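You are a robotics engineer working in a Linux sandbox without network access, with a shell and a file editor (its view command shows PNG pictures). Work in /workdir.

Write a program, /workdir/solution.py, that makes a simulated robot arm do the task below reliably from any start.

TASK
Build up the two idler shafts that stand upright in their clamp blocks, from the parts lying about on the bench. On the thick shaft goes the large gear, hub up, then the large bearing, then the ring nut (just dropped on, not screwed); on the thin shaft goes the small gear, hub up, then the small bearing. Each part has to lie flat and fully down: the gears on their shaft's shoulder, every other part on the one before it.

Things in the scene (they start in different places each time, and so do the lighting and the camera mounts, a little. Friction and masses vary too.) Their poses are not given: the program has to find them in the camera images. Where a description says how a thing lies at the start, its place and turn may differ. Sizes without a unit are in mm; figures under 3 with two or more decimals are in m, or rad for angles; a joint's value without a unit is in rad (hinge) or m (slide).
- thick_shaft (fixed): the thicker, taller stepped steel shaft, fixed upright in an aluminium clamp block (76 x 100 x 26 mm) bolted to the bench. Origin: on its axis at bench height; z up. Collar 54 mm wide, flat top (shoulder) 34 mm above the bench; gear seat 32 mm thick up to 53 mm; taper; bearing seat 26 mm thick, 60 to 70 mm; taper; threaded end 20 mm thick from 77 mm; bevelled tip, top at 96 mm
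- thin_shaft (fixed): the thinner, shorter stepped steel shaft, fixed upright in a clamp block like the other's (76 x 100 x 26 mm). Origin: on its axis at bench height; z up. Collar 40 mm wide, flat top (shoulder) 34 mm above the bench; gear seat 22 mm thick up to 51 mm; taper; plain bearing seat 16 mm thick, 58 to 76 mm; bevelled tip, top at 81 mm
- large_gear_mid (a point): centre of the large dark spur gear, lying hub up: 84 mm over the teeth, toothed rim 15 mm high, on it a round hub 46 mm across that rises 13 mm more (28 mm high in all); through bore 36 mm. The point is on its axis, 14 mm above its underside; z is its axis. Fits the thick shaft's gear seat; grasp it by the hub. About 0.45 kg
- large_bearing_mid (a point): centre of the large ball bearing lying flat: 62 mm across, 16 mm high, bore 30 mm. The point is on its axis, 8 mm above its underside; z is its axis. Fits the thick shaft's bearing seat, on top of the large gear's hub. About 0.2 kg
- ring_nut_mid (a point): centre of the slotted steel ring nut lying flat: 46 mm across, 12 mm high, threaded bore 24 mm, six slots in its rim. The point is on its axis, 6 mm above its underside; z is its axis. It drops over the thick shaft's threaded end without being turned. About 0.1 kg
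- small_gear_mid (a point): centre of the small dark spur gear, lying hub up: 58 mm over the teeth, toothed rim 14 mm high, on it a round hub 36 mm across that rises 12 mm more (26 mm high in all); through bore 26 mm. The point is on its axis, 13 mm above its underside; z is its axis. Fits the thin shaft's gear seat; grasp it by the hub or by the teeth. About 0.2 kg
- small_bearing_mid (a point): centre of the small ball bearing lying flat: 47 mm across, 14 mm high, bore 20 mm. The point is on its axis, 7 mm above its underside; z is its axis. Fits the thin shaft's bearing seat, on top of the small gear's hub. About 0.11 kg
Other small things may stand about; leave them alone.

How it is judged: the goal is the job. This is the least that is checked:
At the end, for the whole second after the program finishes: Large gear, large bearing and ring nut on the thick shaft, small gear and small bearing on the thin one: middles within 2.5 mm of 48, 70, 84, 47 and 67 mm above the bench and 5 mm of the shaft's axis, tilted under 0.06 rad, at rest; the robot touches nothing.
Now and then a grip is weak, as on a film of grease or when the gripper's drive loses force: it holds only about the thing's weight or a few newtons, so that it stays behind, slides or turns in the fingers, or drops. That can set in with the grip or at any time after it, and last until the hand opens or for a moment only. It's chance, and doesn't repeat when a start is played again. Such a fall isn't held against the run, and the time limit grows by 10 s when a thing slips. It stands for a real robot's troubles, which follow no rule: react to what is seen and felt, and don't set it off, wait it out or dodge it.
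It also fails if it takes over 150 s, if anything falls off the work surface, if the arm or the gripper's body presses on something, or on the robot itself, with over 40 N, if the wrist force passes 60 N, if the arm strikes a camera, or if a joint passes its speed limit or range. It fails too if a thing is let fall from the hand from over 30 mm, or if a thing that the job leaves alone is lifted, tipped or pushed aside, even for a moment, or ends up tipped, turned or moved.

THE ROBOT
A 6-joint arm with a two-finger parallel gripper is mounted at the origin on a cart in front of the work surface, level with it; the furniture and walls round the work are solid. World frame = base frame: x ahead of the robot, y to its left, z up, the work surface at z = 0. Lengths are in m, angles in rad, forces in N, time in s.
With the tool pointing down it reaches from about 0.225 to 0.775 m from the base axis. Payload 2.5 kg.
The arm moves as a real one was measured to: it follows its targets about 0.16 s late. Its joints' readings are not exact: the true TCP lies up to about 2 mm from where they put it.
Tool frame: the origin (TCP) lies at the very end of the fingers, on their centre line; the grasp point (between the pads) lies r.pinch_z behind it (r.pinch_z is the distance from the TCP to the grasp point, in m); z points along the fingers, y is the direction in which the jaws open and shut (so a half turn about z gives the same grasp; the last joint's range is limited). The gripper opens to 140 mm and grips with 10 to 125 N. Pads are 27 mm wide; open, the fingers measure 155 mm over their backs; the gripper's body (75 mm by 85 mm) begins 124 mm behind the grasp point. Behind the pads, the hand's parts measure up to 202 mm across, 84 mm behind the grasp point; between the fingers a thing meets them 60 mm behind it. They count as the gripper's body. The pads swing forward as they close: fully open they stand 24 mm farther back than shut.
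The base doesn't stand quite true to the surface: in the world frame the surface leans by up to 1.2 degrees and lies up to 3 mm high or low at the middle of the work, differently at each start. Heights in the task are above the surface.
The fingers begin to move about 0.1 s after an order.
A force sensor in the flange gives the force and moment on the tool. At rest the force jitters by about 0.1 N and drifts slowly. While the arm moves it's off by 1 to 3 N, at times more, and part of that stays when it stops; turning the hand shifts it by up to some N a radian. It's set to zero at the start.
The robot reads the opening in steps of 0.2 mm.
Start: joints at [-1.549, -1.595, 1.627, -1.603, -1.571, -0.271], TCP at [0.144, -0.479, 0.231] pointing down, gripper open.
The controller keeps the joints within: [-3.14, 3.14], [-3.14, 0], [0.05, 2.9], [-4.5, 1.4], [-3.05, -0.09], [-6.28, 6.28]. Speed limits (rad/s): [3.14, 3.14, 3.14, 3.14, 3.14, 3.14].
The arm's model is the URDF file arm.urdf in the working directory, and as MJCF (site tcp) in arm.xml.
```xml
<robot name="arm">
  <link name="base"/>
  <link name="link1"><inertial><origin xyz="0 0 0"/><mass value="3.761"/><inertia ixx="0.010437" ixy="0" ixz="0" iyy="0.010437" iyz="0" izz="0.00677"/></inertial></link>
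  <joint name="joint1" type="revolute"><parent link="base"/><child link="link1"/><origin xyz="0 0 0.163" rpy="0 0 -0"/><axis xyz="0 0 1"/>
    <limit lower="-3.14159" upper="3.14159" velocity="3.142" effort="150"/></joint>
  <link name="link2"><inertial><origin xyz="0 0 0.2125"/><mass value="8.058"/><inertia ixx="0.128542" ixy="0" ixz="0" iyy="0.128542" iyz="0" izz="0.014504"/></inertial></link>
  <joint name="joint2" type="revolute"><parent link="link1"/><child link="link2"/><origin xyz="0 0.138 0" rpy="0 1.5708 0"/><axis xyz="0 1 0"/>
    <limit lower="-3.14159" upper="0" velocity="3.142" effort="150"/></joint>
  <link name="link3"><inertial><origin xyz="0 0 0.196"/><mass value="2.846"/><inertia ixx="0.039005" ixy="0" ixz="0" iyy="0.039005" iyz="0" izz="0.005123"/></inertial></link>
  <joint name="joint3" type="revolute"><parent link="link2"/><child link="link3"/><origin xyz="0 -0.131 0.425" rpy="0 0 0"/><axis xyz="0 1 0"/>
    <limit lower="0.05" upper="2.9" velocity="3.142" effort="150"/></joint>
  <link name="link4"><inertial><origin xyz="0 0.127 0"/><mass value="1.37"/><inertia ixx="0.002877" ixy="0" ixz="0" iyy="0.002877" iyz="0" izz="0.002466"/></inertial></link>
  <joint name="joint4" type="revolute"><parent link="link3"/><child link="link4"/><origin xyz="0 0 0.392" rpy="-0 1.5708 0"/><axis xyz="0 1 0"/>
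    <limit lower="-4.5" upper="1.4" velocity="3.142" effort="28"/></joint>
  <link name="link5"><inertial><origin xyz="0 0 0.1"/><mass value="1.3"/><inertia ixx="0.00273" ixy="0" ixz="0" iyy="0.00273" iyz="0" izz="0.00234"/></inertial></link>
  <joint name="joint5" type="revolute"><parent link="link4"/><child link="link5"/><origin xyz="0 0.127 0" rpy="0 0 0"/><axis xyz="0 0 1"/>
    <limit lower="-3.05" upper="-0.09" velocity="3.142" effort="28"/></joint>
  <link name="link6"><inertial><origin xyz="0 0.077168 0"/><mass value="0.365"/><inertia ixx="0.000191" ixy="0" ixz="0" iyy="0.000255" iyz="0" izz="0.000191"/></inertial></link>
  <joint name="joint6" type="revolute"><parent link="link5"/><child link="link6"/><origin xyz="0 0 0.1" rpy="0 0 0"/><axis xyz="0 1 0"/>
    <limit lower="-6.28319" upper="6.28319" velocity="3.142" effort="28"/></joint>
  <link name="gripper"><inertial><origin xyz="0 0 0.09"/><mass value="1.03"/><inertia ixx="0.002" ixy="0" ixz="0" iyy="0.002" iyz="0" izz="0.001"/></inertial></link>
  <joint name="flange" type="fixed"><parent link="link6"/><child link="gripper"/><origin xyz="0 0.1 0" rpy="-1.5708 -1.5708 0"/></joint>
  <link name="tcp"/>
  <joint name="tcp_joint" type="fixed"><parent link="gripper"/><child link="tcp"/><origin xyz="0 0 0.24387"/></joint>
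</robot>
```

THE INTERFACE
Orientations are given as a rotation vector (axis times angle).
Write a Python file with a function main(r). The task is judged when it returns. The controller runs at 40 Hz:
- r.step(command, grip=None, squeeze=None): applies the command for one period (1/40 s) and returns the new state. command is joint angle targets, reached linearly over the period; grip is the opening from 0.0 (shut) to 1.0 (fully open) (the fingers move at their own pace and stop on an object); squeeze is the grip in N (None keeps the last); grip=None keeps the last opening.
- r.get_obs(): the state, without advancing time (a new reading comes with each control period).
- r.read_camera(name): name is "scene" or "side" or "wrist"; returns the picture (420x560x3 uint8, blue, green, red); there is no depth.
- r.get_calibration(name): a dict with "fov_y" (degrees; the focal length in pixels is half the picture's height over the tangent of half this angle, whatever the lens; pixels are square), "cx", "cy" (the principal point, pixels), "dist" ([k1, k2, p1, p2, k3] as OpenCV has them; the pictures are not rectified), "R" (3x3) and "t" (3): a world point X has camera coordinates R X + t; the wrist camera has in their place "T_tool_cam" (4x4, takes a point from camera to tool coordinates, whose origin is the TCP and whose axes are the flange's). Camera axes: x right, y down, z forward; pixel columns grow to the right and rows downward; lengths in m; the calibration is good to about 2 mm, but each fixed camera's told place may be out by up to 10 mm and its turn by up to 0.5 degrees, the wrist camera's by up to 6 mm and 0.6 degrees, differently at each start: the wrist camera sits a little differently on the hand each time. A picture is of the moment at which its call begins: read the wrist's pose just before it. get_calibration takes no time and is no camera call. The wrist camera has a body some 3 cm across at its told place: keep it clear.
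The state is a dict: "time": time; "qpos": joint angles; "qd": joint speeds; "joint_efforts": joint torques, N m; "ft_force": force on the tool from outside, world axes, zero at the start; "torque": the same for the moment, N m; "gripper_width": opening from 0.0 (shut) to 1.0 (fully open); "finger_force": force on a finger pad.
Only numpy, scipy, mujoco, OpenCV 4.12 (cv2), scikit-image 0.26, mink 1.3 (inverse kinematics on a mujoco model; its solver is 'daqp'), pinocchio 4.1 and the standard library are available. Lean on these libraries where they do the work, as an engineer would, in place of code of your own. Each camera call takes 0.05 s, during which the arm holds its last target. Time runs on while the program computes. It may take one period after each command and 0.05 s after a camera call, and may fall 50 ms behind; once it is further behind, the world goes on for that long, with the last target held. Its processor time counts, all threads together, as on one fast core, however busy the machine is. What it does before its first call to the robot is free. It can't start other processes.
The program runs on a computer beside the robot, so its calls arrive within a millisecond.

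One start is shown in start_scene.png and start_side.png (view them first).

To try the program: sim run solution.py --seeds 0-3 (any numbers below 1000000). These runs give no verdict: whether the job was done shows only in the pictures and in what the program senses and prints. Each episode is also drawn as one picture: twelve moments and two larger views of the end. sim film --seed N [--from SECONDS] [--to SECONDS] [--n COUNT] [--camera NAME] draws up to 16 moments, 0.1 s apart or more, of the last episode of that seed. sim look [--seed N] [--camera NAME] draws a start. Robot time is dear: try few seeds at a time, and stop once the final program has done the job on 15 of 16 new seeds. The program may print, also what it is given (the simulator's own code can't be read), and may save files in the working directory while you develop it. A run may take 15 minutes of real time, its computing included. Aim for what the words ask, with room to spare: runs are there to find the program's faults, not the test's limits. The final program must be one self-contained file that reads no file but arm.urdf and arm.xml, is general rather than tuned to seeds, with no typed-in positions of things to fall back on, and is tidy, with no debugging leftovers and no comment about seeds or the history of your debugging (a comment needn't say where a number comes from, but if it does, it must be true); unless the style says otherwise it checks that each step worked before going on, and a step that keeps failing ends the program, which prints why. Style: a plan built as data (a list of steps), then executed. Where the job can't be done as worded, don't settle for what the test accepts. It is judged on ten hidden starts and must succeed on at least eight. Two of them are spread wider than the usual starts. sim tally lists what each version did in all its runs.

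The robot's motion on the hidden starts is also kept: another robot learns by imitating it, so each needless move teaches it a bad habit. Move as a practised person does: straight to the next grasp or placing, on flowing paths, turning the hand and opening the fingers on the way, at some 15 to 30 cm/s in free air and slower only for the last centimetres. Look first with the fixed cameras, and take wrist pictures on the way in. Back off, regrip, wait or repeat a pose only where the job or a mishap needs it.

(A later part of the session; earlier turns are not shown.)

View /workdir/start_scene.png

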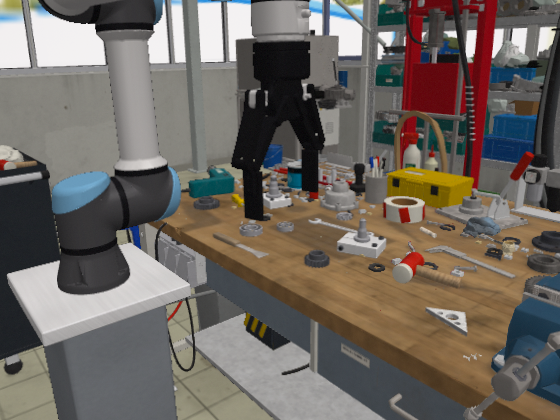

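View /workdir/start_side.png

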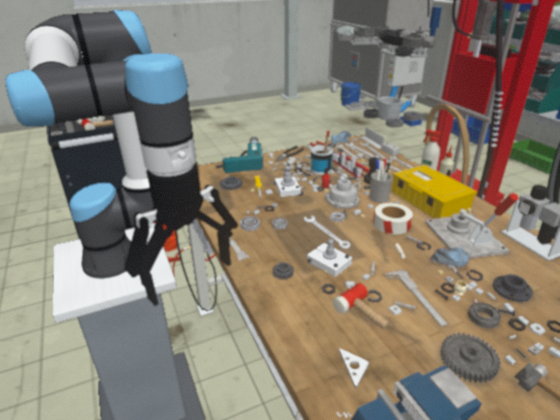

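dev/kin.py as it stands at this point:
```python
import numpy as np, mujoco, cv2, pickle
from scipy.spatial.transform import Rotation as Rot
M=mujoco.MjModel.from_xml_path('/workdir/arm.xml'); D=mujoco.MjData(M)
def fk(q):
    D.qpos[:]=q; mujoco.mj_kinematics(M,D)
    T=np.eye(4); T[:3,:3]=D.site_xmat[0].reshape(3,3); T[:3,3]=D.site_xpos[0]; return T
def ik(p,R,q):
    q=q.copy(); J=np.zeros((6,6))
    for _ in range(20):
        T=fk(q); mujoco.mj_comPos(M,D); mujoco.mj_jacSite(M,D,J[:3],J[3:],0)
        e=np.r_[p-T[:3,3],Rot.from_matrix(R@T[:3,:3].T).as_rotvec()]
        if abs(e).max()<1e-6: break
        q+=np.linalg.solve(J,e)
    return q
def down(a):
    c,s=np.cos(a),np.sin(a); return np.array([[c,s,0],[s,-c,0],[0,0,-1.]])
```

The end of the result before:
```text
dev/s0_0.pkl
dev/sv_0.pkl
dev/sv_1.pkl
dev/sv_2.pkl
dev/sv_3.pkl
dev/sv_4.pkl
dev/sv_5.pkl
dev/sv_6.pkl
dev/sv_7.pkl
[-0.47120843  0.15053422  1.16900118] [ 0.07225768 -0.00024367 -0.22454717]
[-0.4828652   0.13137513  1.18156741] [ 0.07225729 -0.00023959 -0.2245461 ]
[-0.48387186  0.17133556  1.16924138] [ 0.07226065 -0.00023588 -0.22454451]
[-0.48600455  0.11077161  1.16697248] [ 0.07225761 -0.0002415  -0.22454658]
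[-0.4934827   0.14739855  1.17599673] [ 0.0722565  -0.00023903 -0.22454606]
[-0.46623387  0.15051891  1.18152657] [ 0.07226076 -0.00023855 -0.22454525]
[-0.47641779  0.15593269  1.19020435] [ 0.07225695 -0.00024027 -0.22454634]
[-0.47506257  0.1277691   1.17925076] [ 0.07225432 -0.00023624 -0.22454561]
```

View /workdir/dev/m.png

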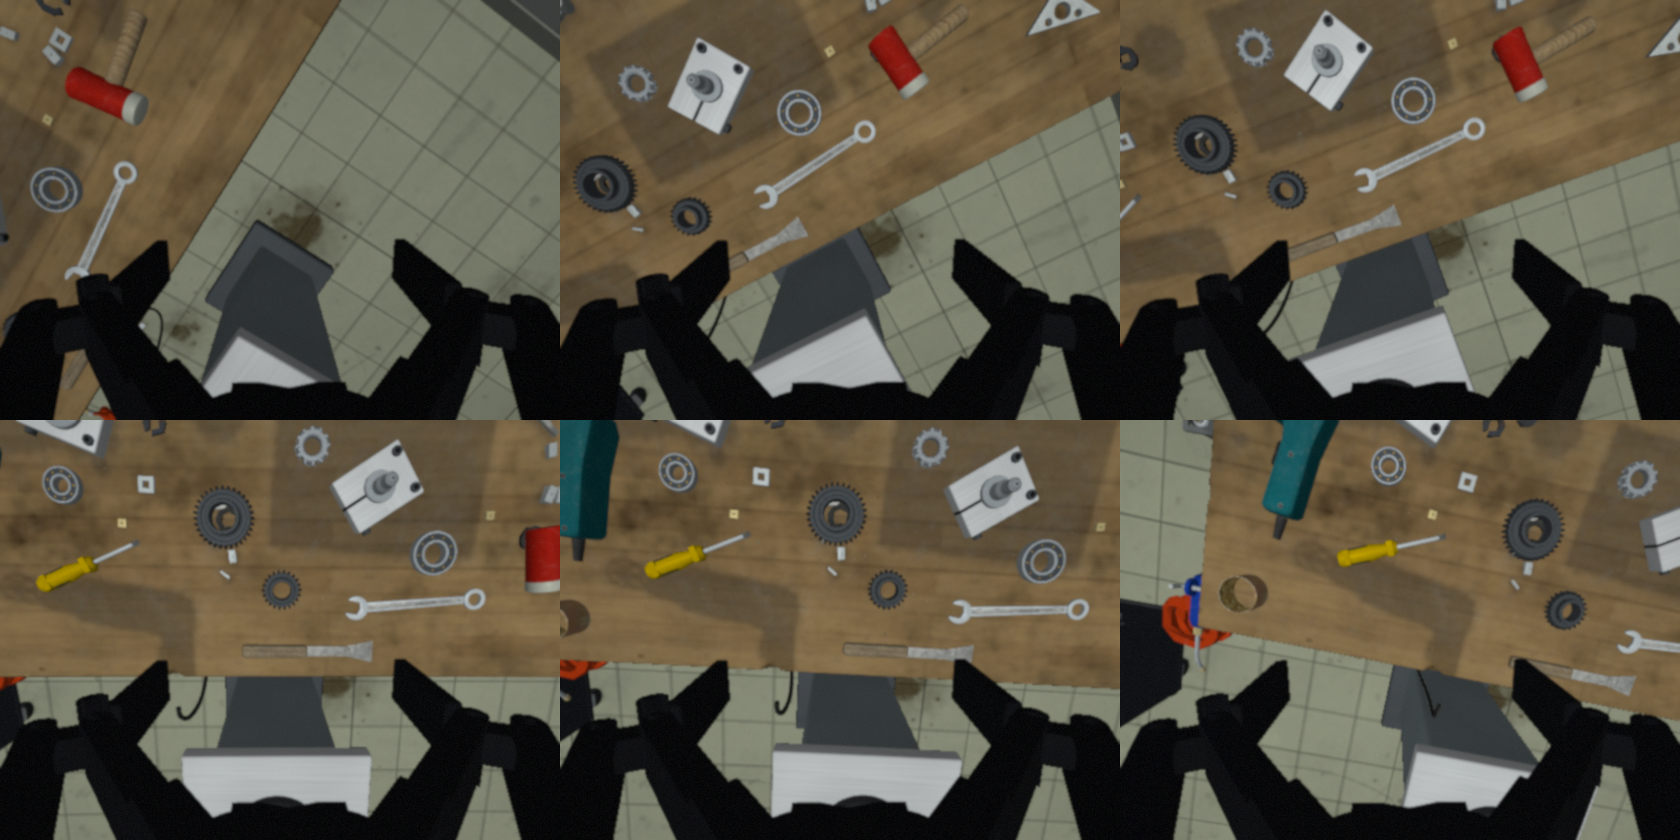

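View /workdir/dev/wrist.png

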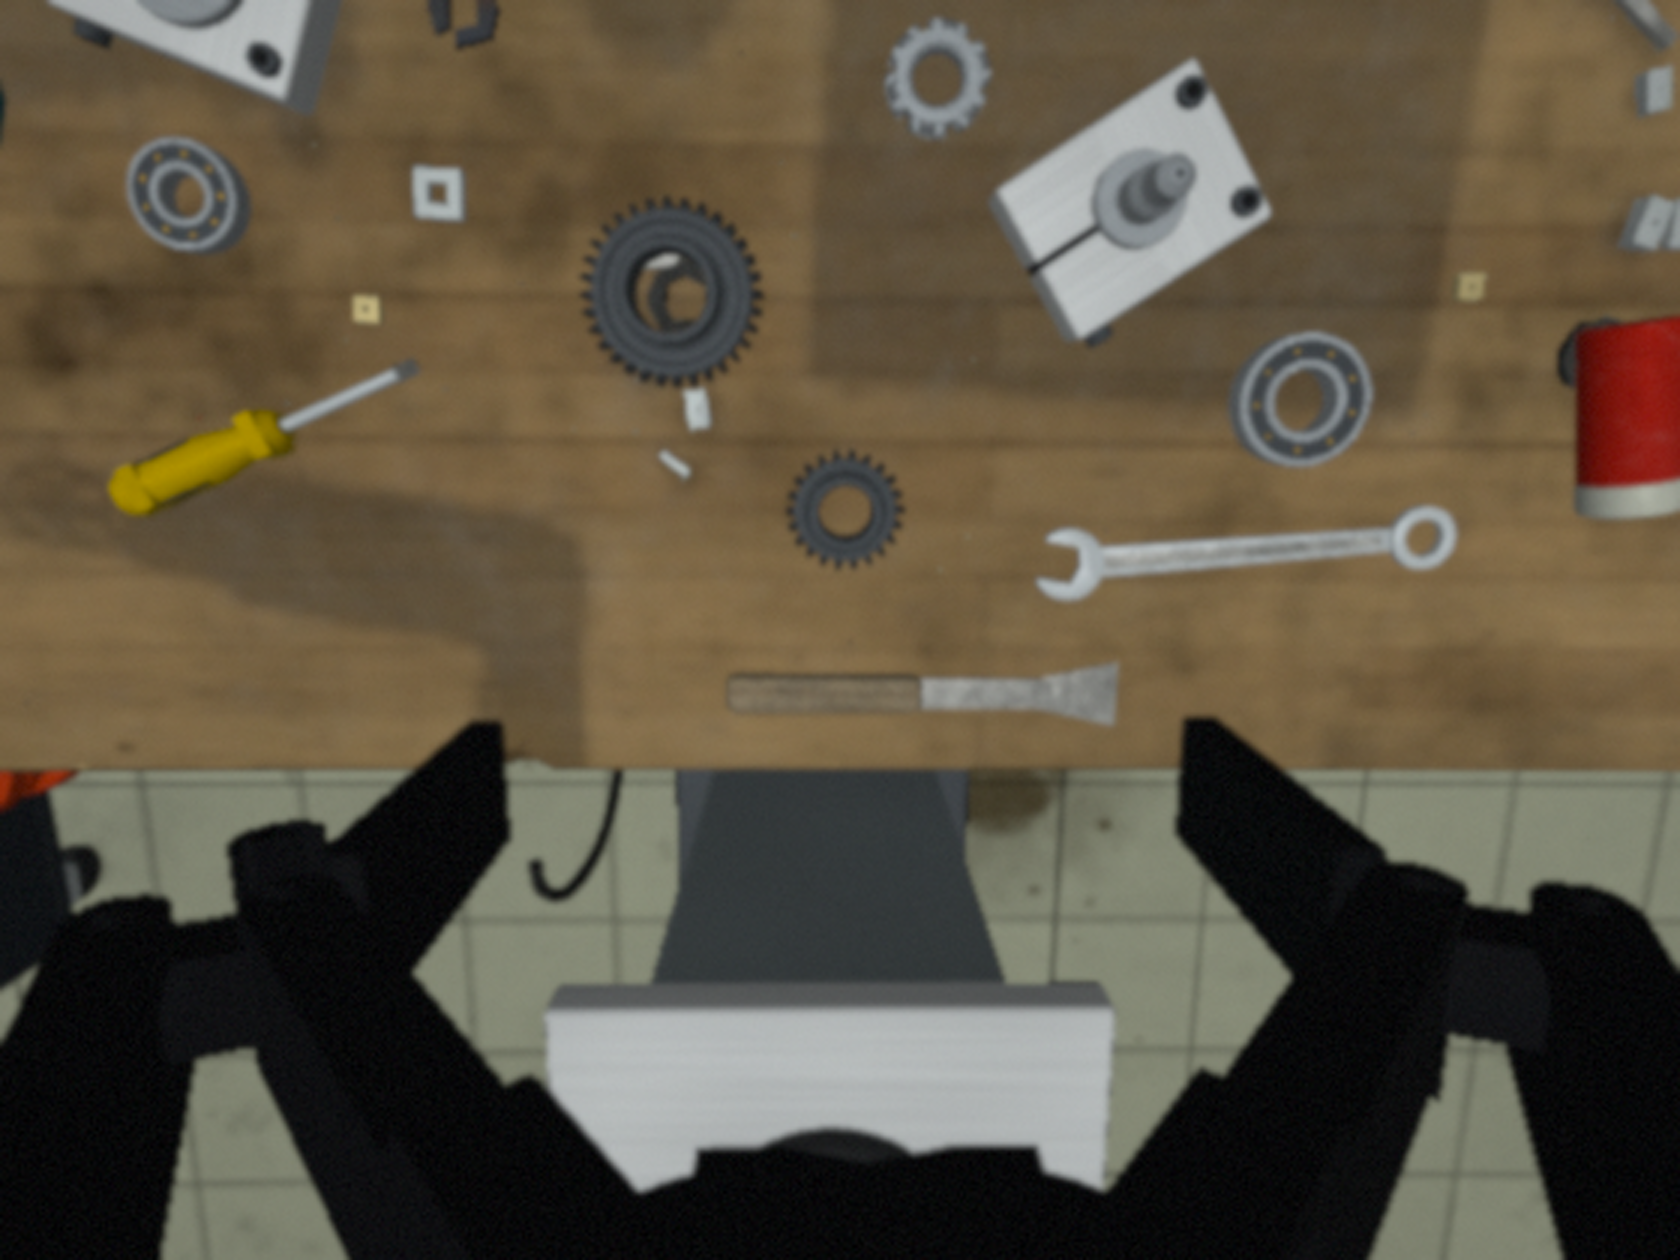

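```bash
cd /workdir; cat > dev/ortho.py <<'E'
import sys; sys.path.insert(0,'/workdir/dev')
from kin import *
def proj(cal,R,t,X):
    c=X@R.T+t; f=210/np.tan(np.radians(cal['fov_y'])/2); x=c[...,:2]/c[...,2:]
    x=x*(1+cal['dist'][0]*(x**2).sum(-1,keepdims=True)); return x*f+[cal['cx'],cal['cy']]
xs=np.arange(.75,.2,-.0015); ys=np.arange(.55,-.45,-.0015)
G=np.stack(list(np.meshgrid(xs,ys,indexing='ij'))+[np.full((len(xs),len(ys)),.012)],-1)
rows=[]
for s in range(8):
    d=pickle.load(open('dev/sv_%d.pkl'%s,'rb')); out=[]
    acc=np.zeros(G.shape,np.uint8)
    for i in (5,1,2,3):
        o,im=d['w'][i]; T=np.linalg.inv(fk(o['qpos'])@d['cal']['wrist']['T_tool_cam'])
        u=proj(d['cal']['wrist'],T[:3,:3],T[:3,3],G).astype(np.float32)
        w=cv2.remap(im,u,None,cv2.INTER_LINEAR); m=(u[...,0]>0)&(u[...,0]<559)&(u[...,1]>0)&(u[...,1]<240); acc[m]=w[m]
    out.append(acc)
    for c in ('side','scene'):
        k=d['cal'][c]; out.append(cv2.remap(d['fixed'][c][0],proj(k,k['R'],k['t'],G).astype(np.float32),None,cv2.INTER_CUBIC))
    rows.append(np.hstack(out))
cv2.imwrite('dev/m.png',np.vstack(rows[:4]));cv2.imwrite('dev/m2.png',np.vstack(rows[4:]))
E
python3 dev/ortho.py
```

View /workdir/dev/m.png

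View /workdir/dev/m2.png

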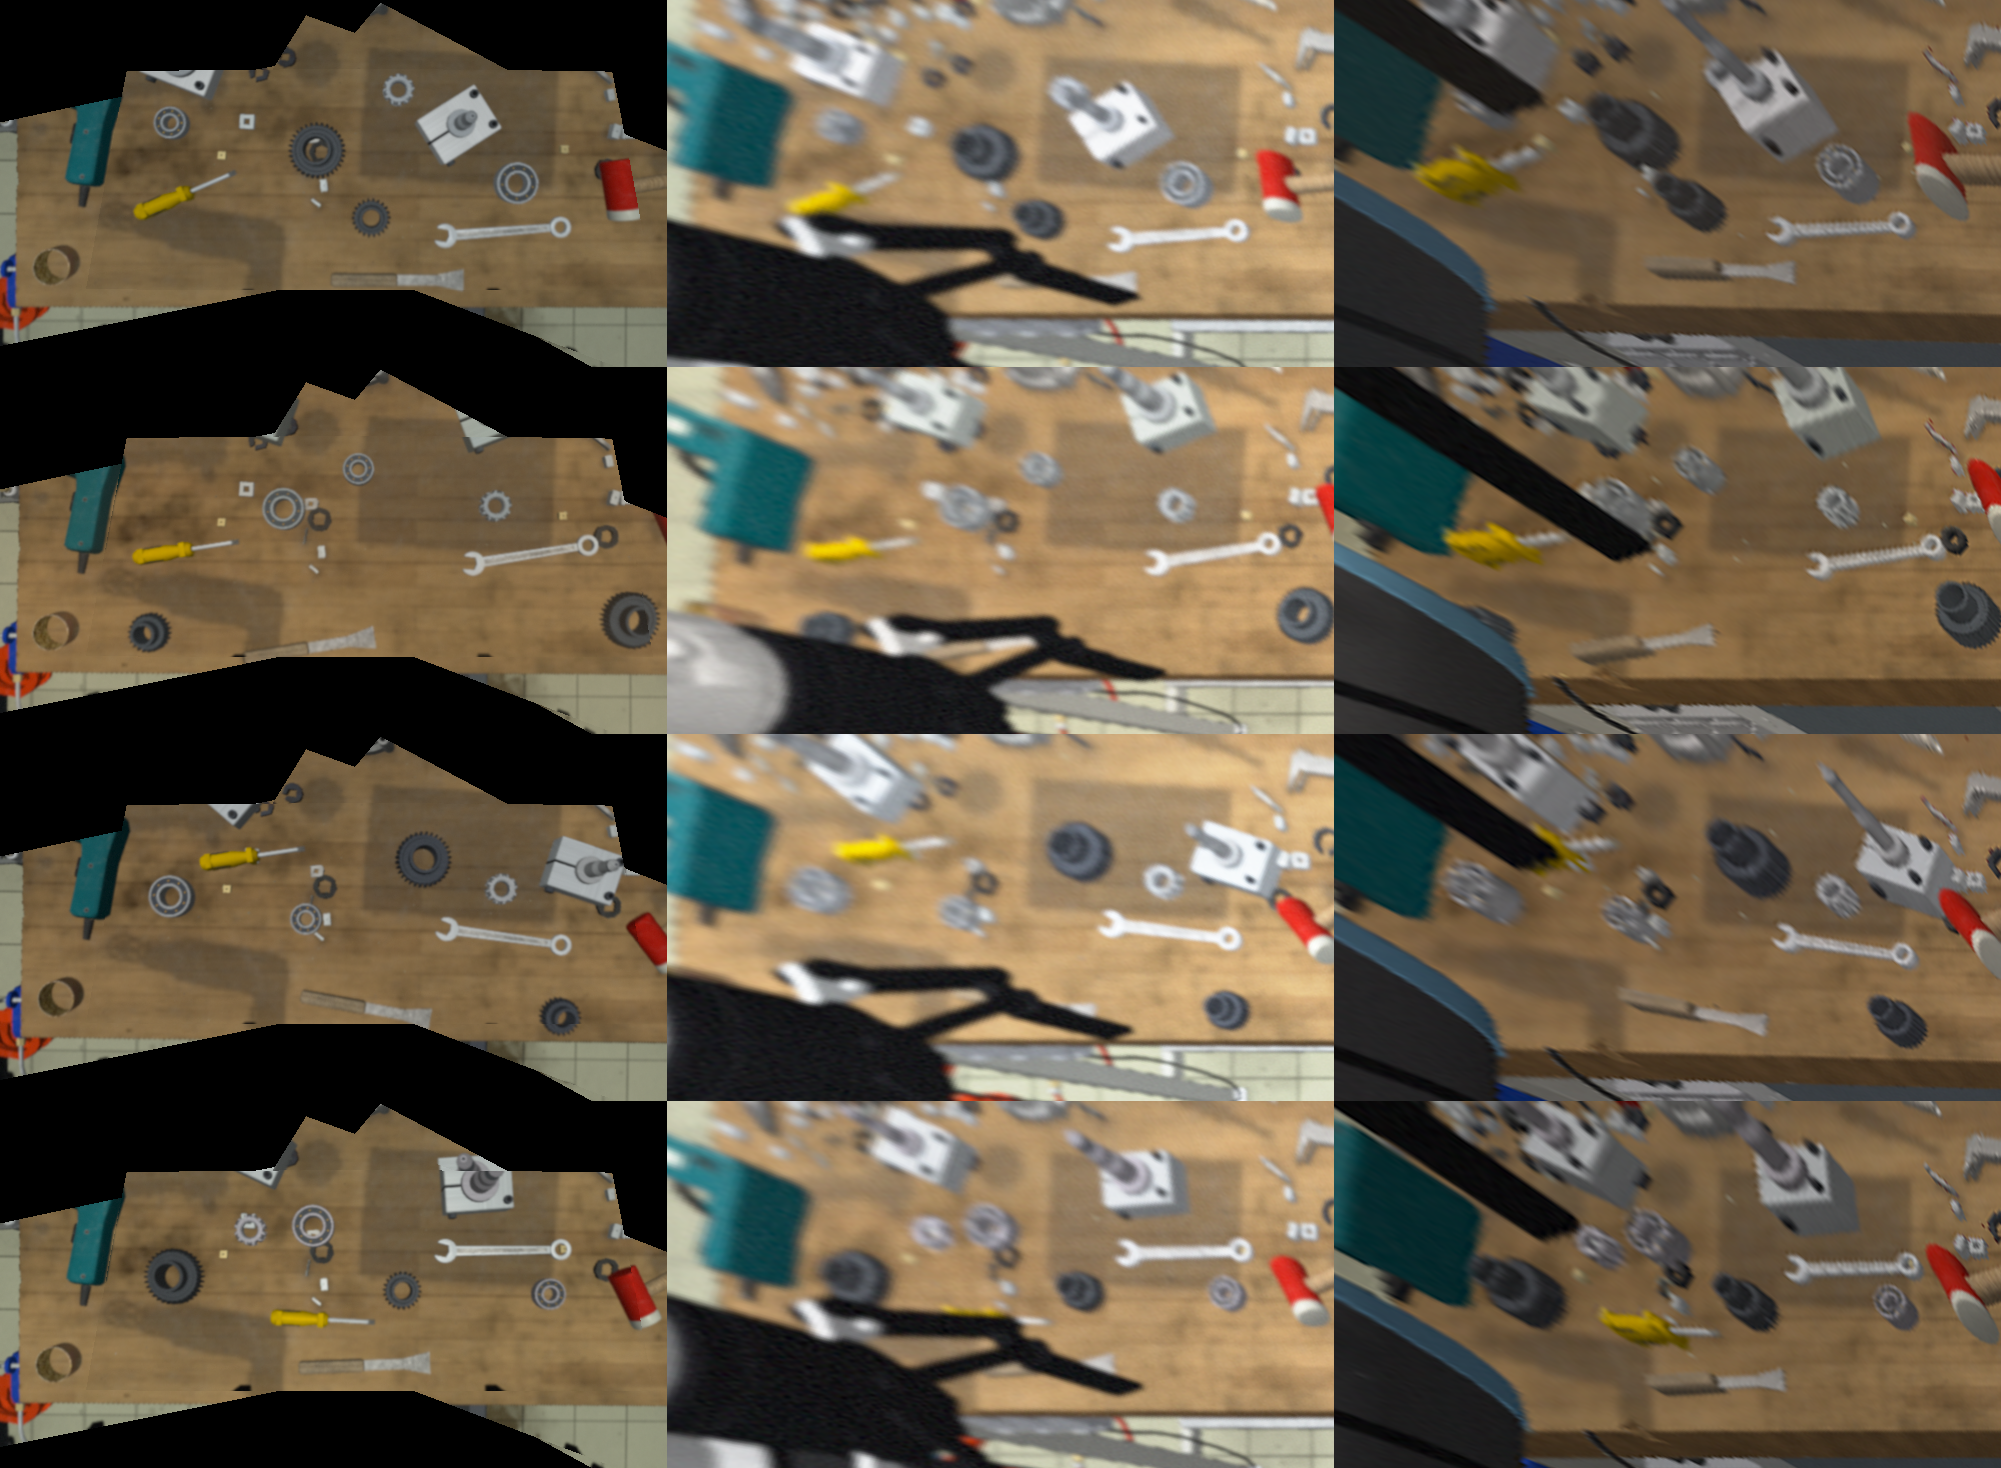

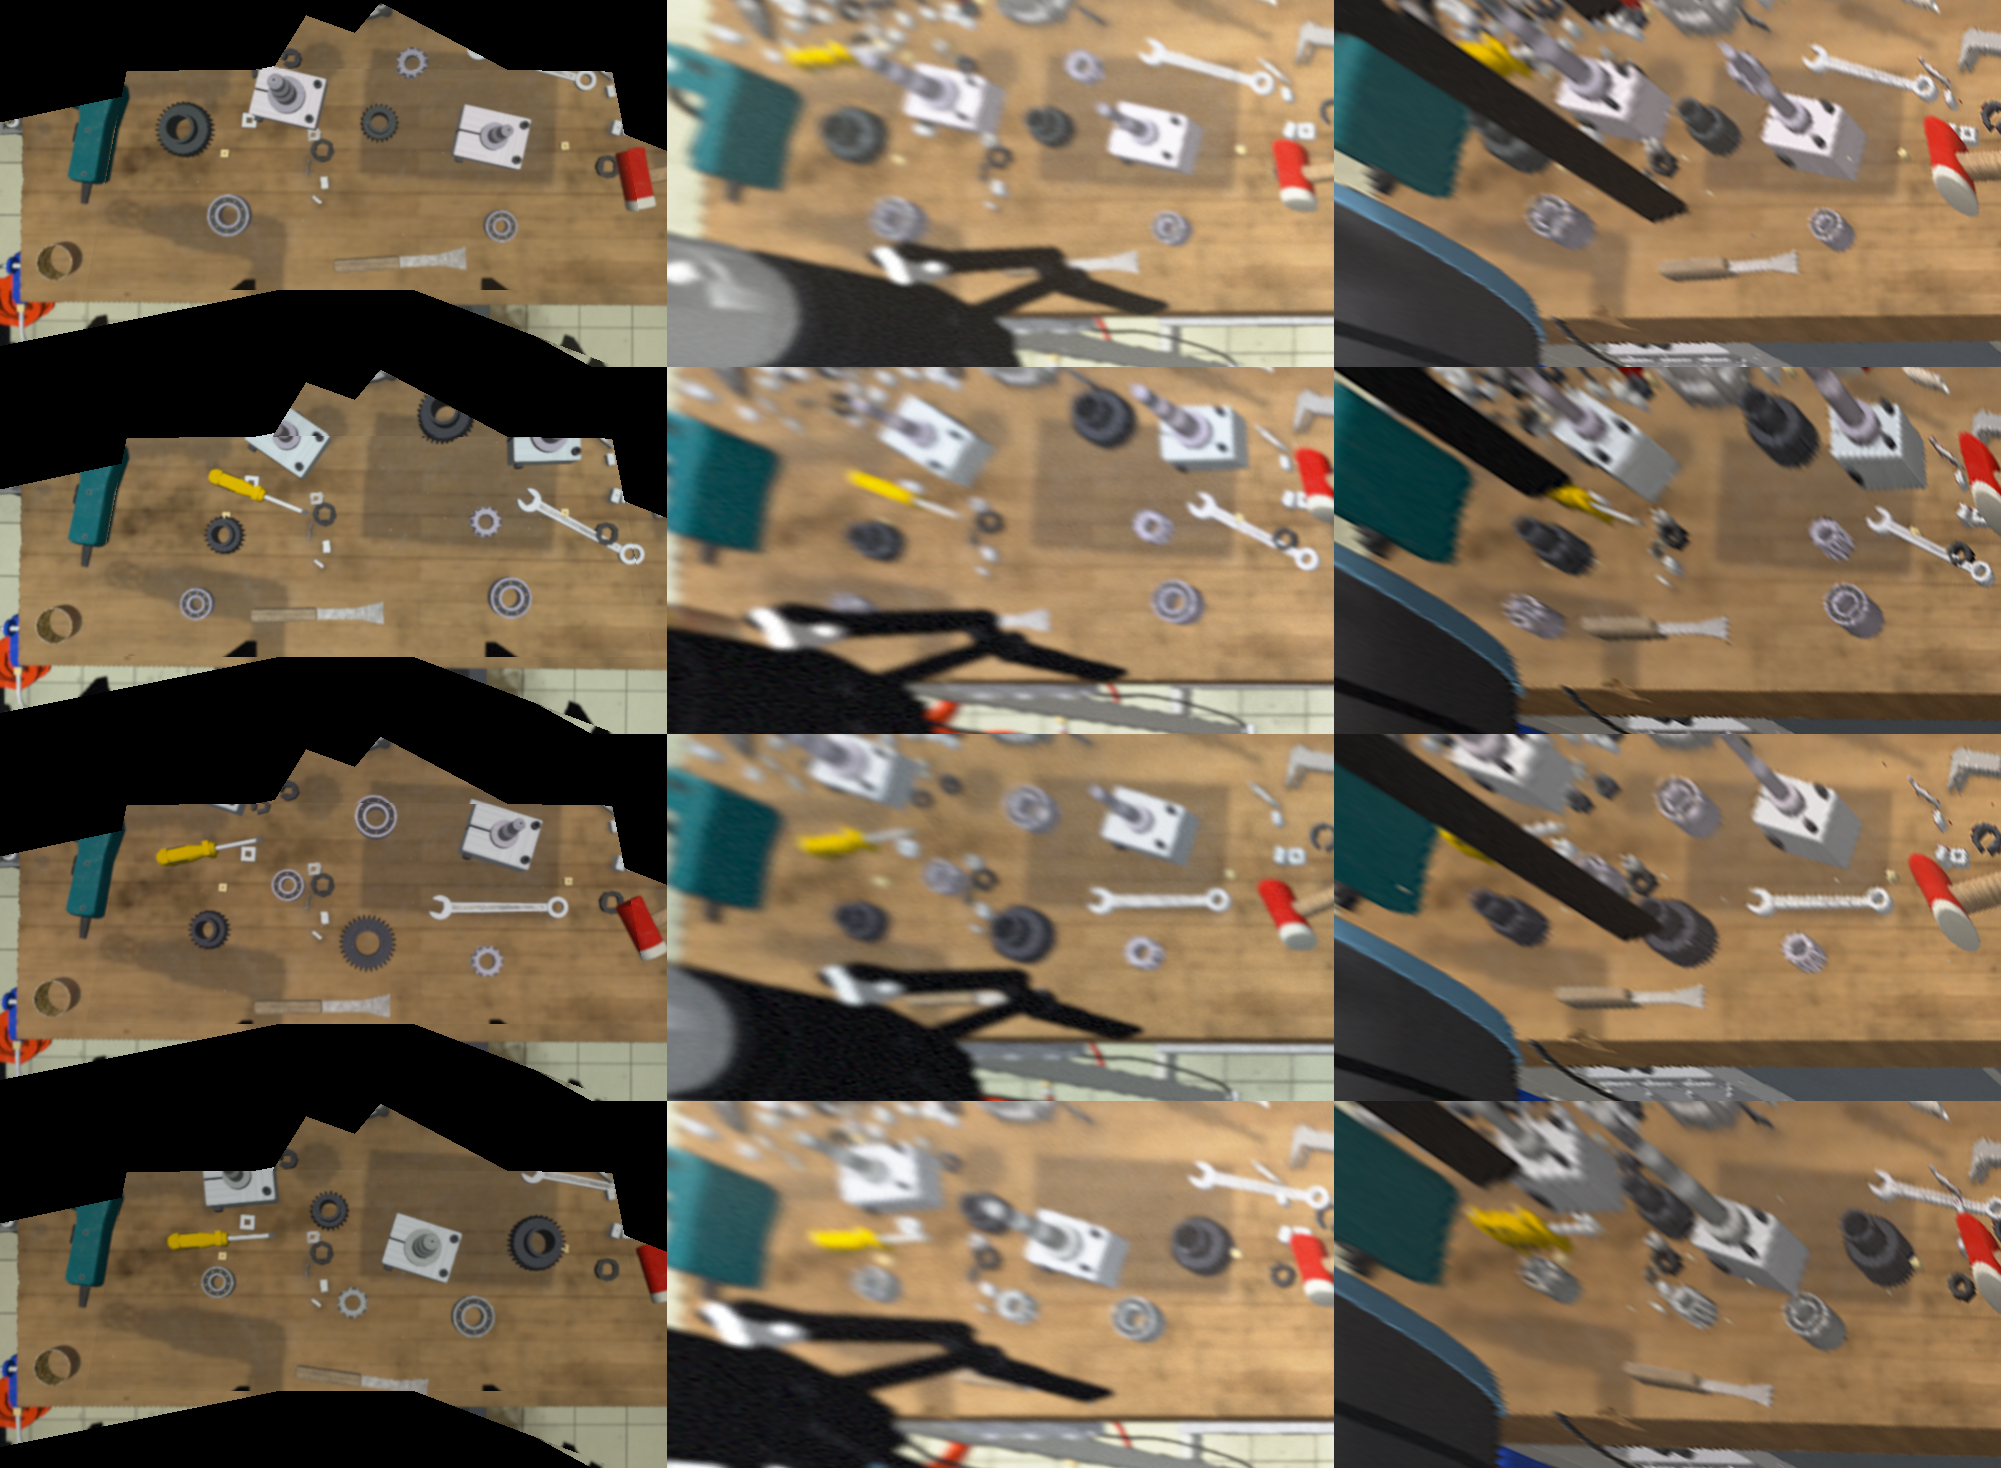

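```bash
cd /workdir; cat dev/kin.py > dev/cap2.py; cat >> dev/cap2.py <<'E'
def main(r):
    o=r.get_obs(); d={'cal':{},'w':[],'log':[]}
    for c in ('scene','side','wrist'): d['cal'][c]=r.get_calibration(c)
    S={'q':o['qpos'].copy()}; T=fk(S['q']); S['p']=T[:3,3]; S['a']=np.arctan2(T[1,0],T[0,0])
    def pic(): d['w'].append((r.get_obs(),r.read_camera('wrist')))
    def go(p2,a2,n,g=None,sq=None,wait=10,mid=False,snap=True):
        p2=np.array(p2)
        for k in range(1,n+1):
            s=k/n; s=s*s*(3-2*s)
            S['q']=ik(S['p']+s*(p2-S['p']),down(S['a']+s*(a2-S['a'])),S['q']); o=r.step(S['q'],g,sq); d['log'].append((S['q'],g,o))
            if mid and k==n//2: pic()
        for k in range(wait): o=r.step(S['q'],g,sq); d['log'].append((S['q'],g,o))
        if snap: pic()
        S['p'],S['a']=p2,a2
    pic()
    go([.4755,-.2255,.2],0,70,wait=0,snap=False)
    go([.4755,-.2255,.06],0,30,.55,mid=True)
    go([.4755,-.2255,.13],0,20,wait=0,snap=False)
    go([.5625,-.14,.13],0,25,mid=True)
    go([.6165,-.047,.13],0,25,wait=0,snap=False)
    go([.6165,-.047,.06],0,20,.45)
    go([.6165,-.047,.13],0,20,wait=0,snap=False)
    go([.67,.29,.14],0,60,mid=True)
    go([.567,.295,.14],0,20,wait=0,snap=False)
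    go([.567,.295,.06],0,20)
    go([.525,.0745,.07],0,45)
    go([.4245,-.0065,.07],0,30,.55)
    go([.4245,-.0065,.015],0,30,.55)
    go([.4245,-.0065,.015],0,30,0.,50)
    go([.4245,-.0065,.1],0,30,0.,50)
    go([.4245,-.0065,.016],0,40,0.,50)
    go([.4245,-.0065,.016],0,30,.5,50)
    go([.4245,-.0065,.1],0,30,.5,50)
    go([.4245,-.0065,.1],0,30,0,50)
    pickle.dump(d,open('/workdir/dev/s2.pkl','wb'))
E
sim run dev/cap2.py --seeds 0; python3 -c "
import pickle,cv2,numpy as np
d=pickle.load(open('dev/s2.pkl','rb'))
im=[cv2.resize(w[1][90:310,170:390],None,fx=2.2,fy=2.2,interpolation=cv2.INTER_CUBIC) for w in d['w'][1:]]
print(len(im)); im+=[im[0]*0]*(20-len(im))
cv2.imwrite('dev/m.png',np.vstack([np.hstack(im[k:k+4]) for k in (0,4,8,12)]))
"
```

View /workdir/dev/m.png

```text
seed 0: stopped at 16.06 s: the force at the wrist passed 60 N (16.06 s)
  peaks (forces smoothed over 0.04 s; joint_speed as a share of its limit): {'wrist_N': 61.27, 'joint_speed': 0.28}
seed 0 drawn, picture: /workdir/pics/film_14_0.png
1 run
Traceback (most recent call last):
  File "<string>", line 3, in <module>
    d=pickle.load(open('dev/s2.pkl','rb'))
                  ~~~~^^^^^^^^^^^^^^^^^^^
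FileNotFoundError: [Errno 2] No such file or directory: 'dev/s2.pkl'
```

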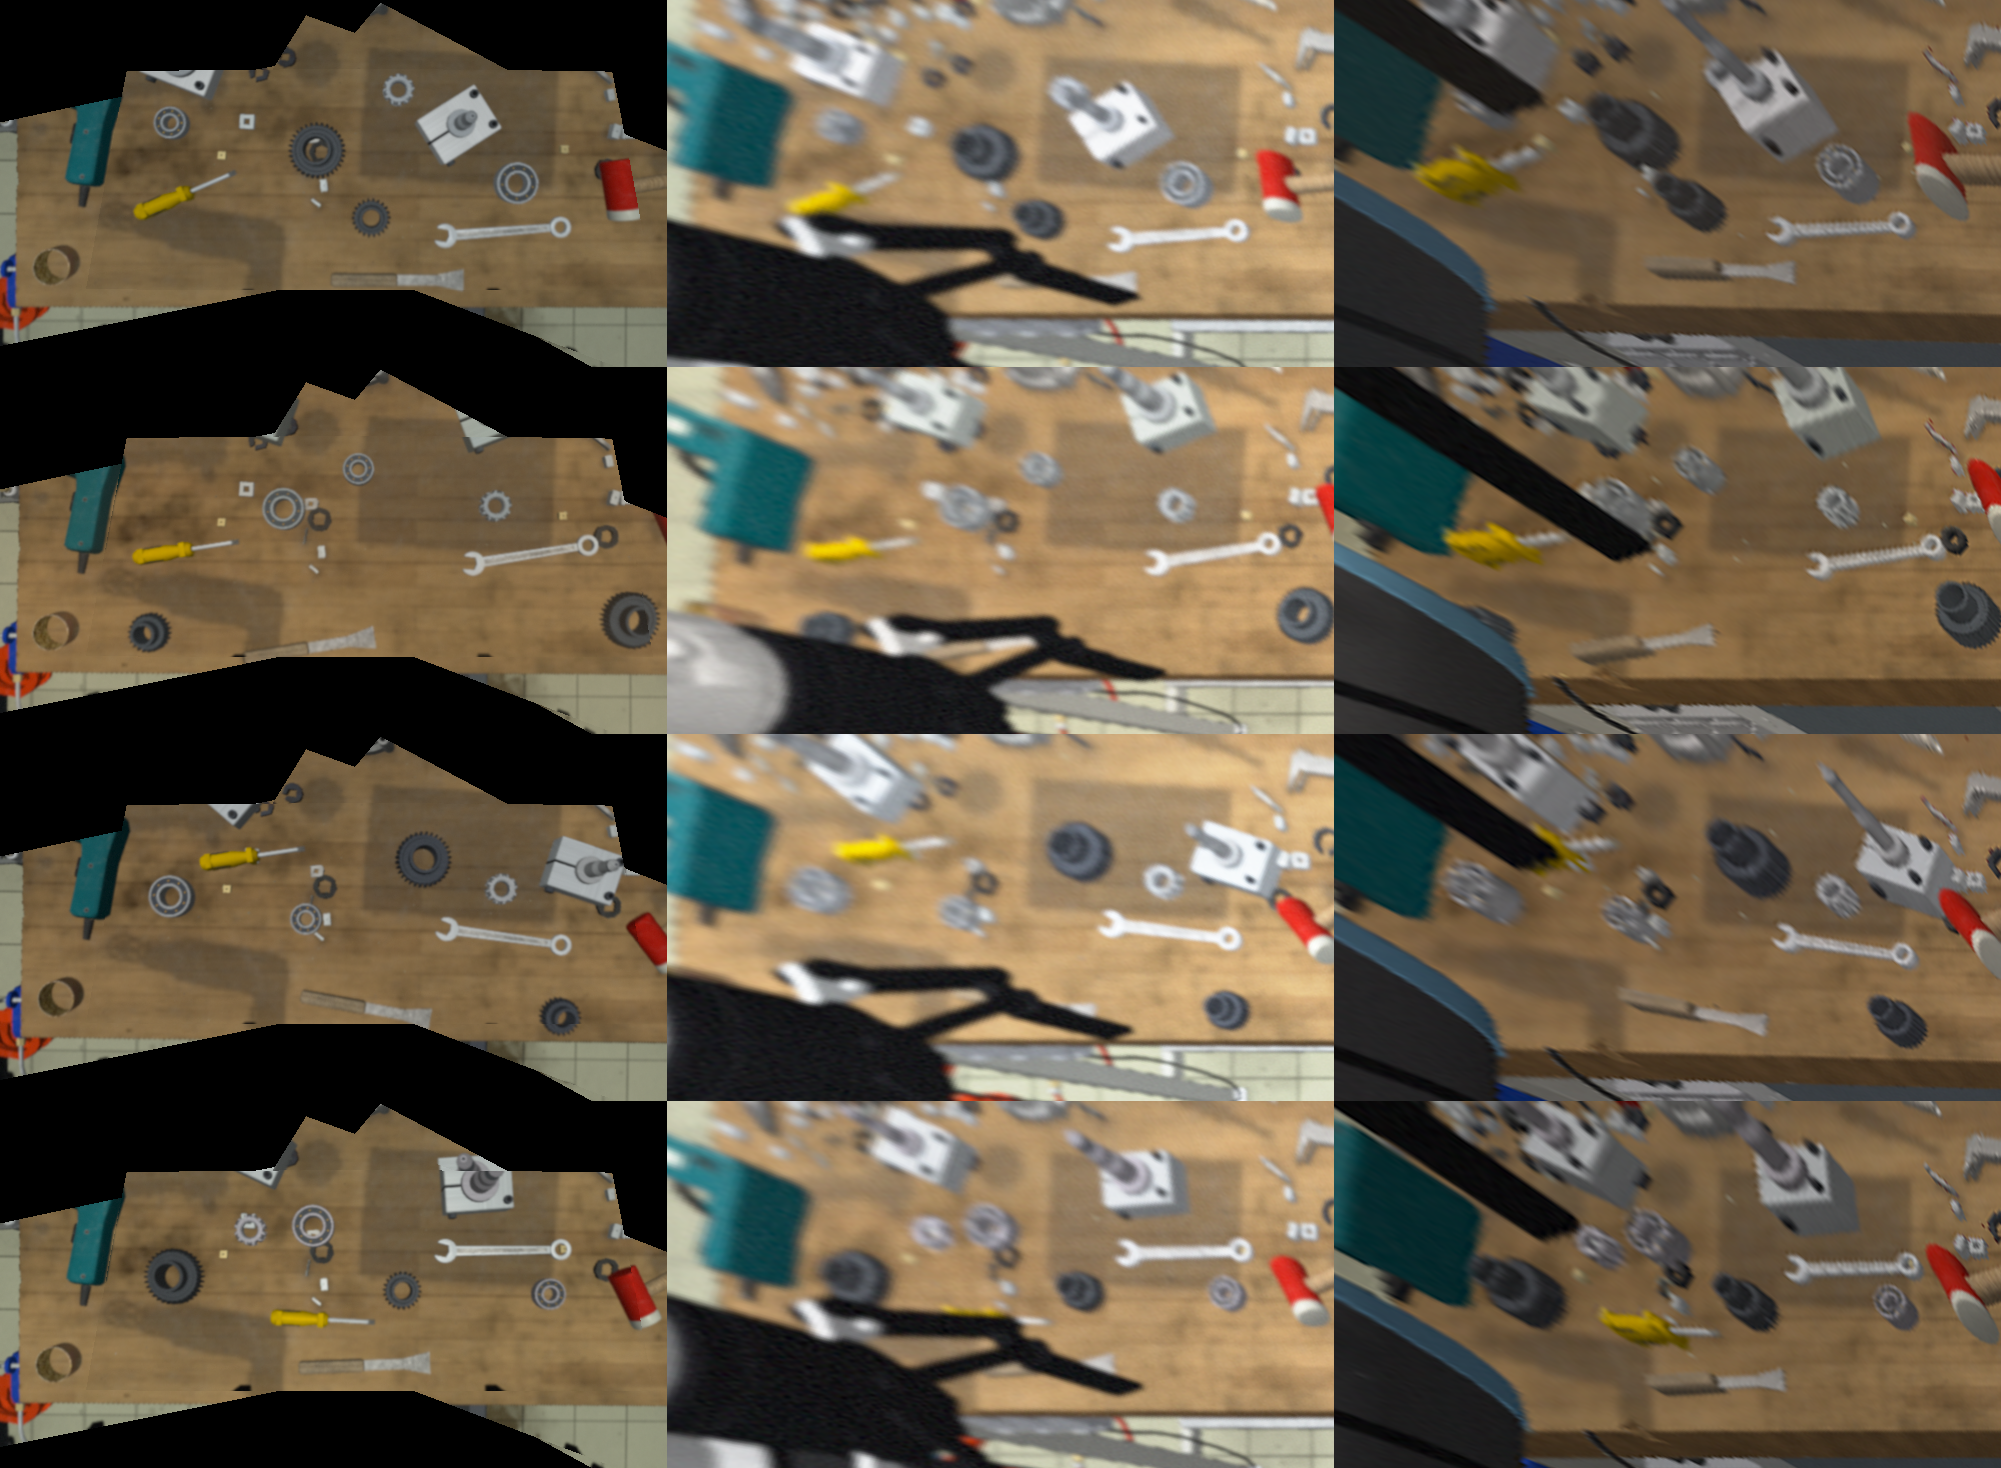

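View /workdir/pics/film_14_0.png

```bash
cd /workdir; sim film --seed 0 --from 14.5 --to 16.1 --n 6 --camera wrist
```

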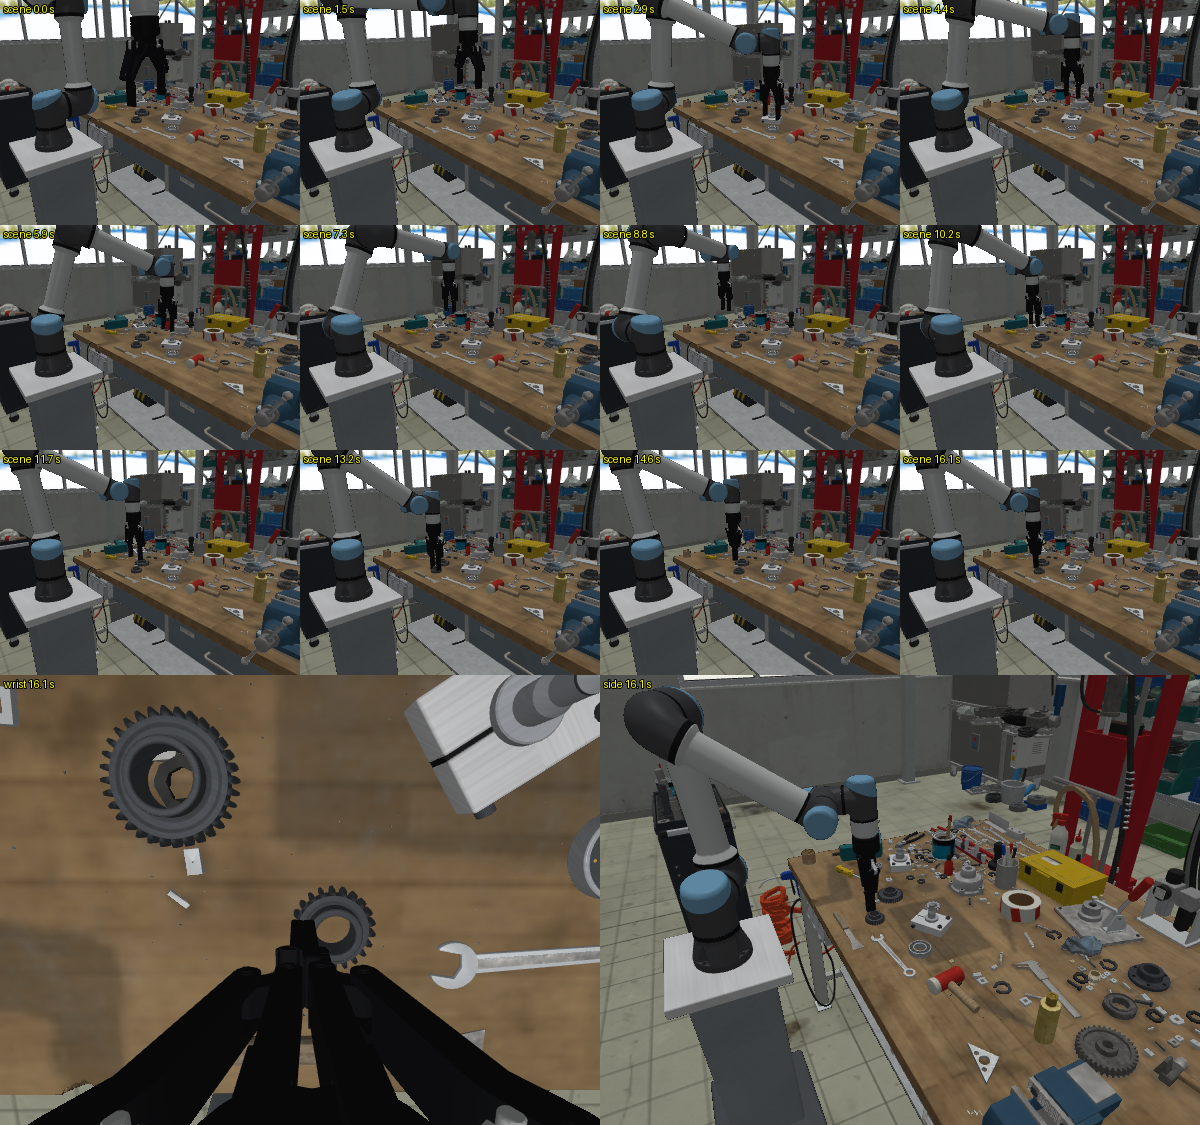

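```text
picture: /workdir/pics/part_0_0.png
```

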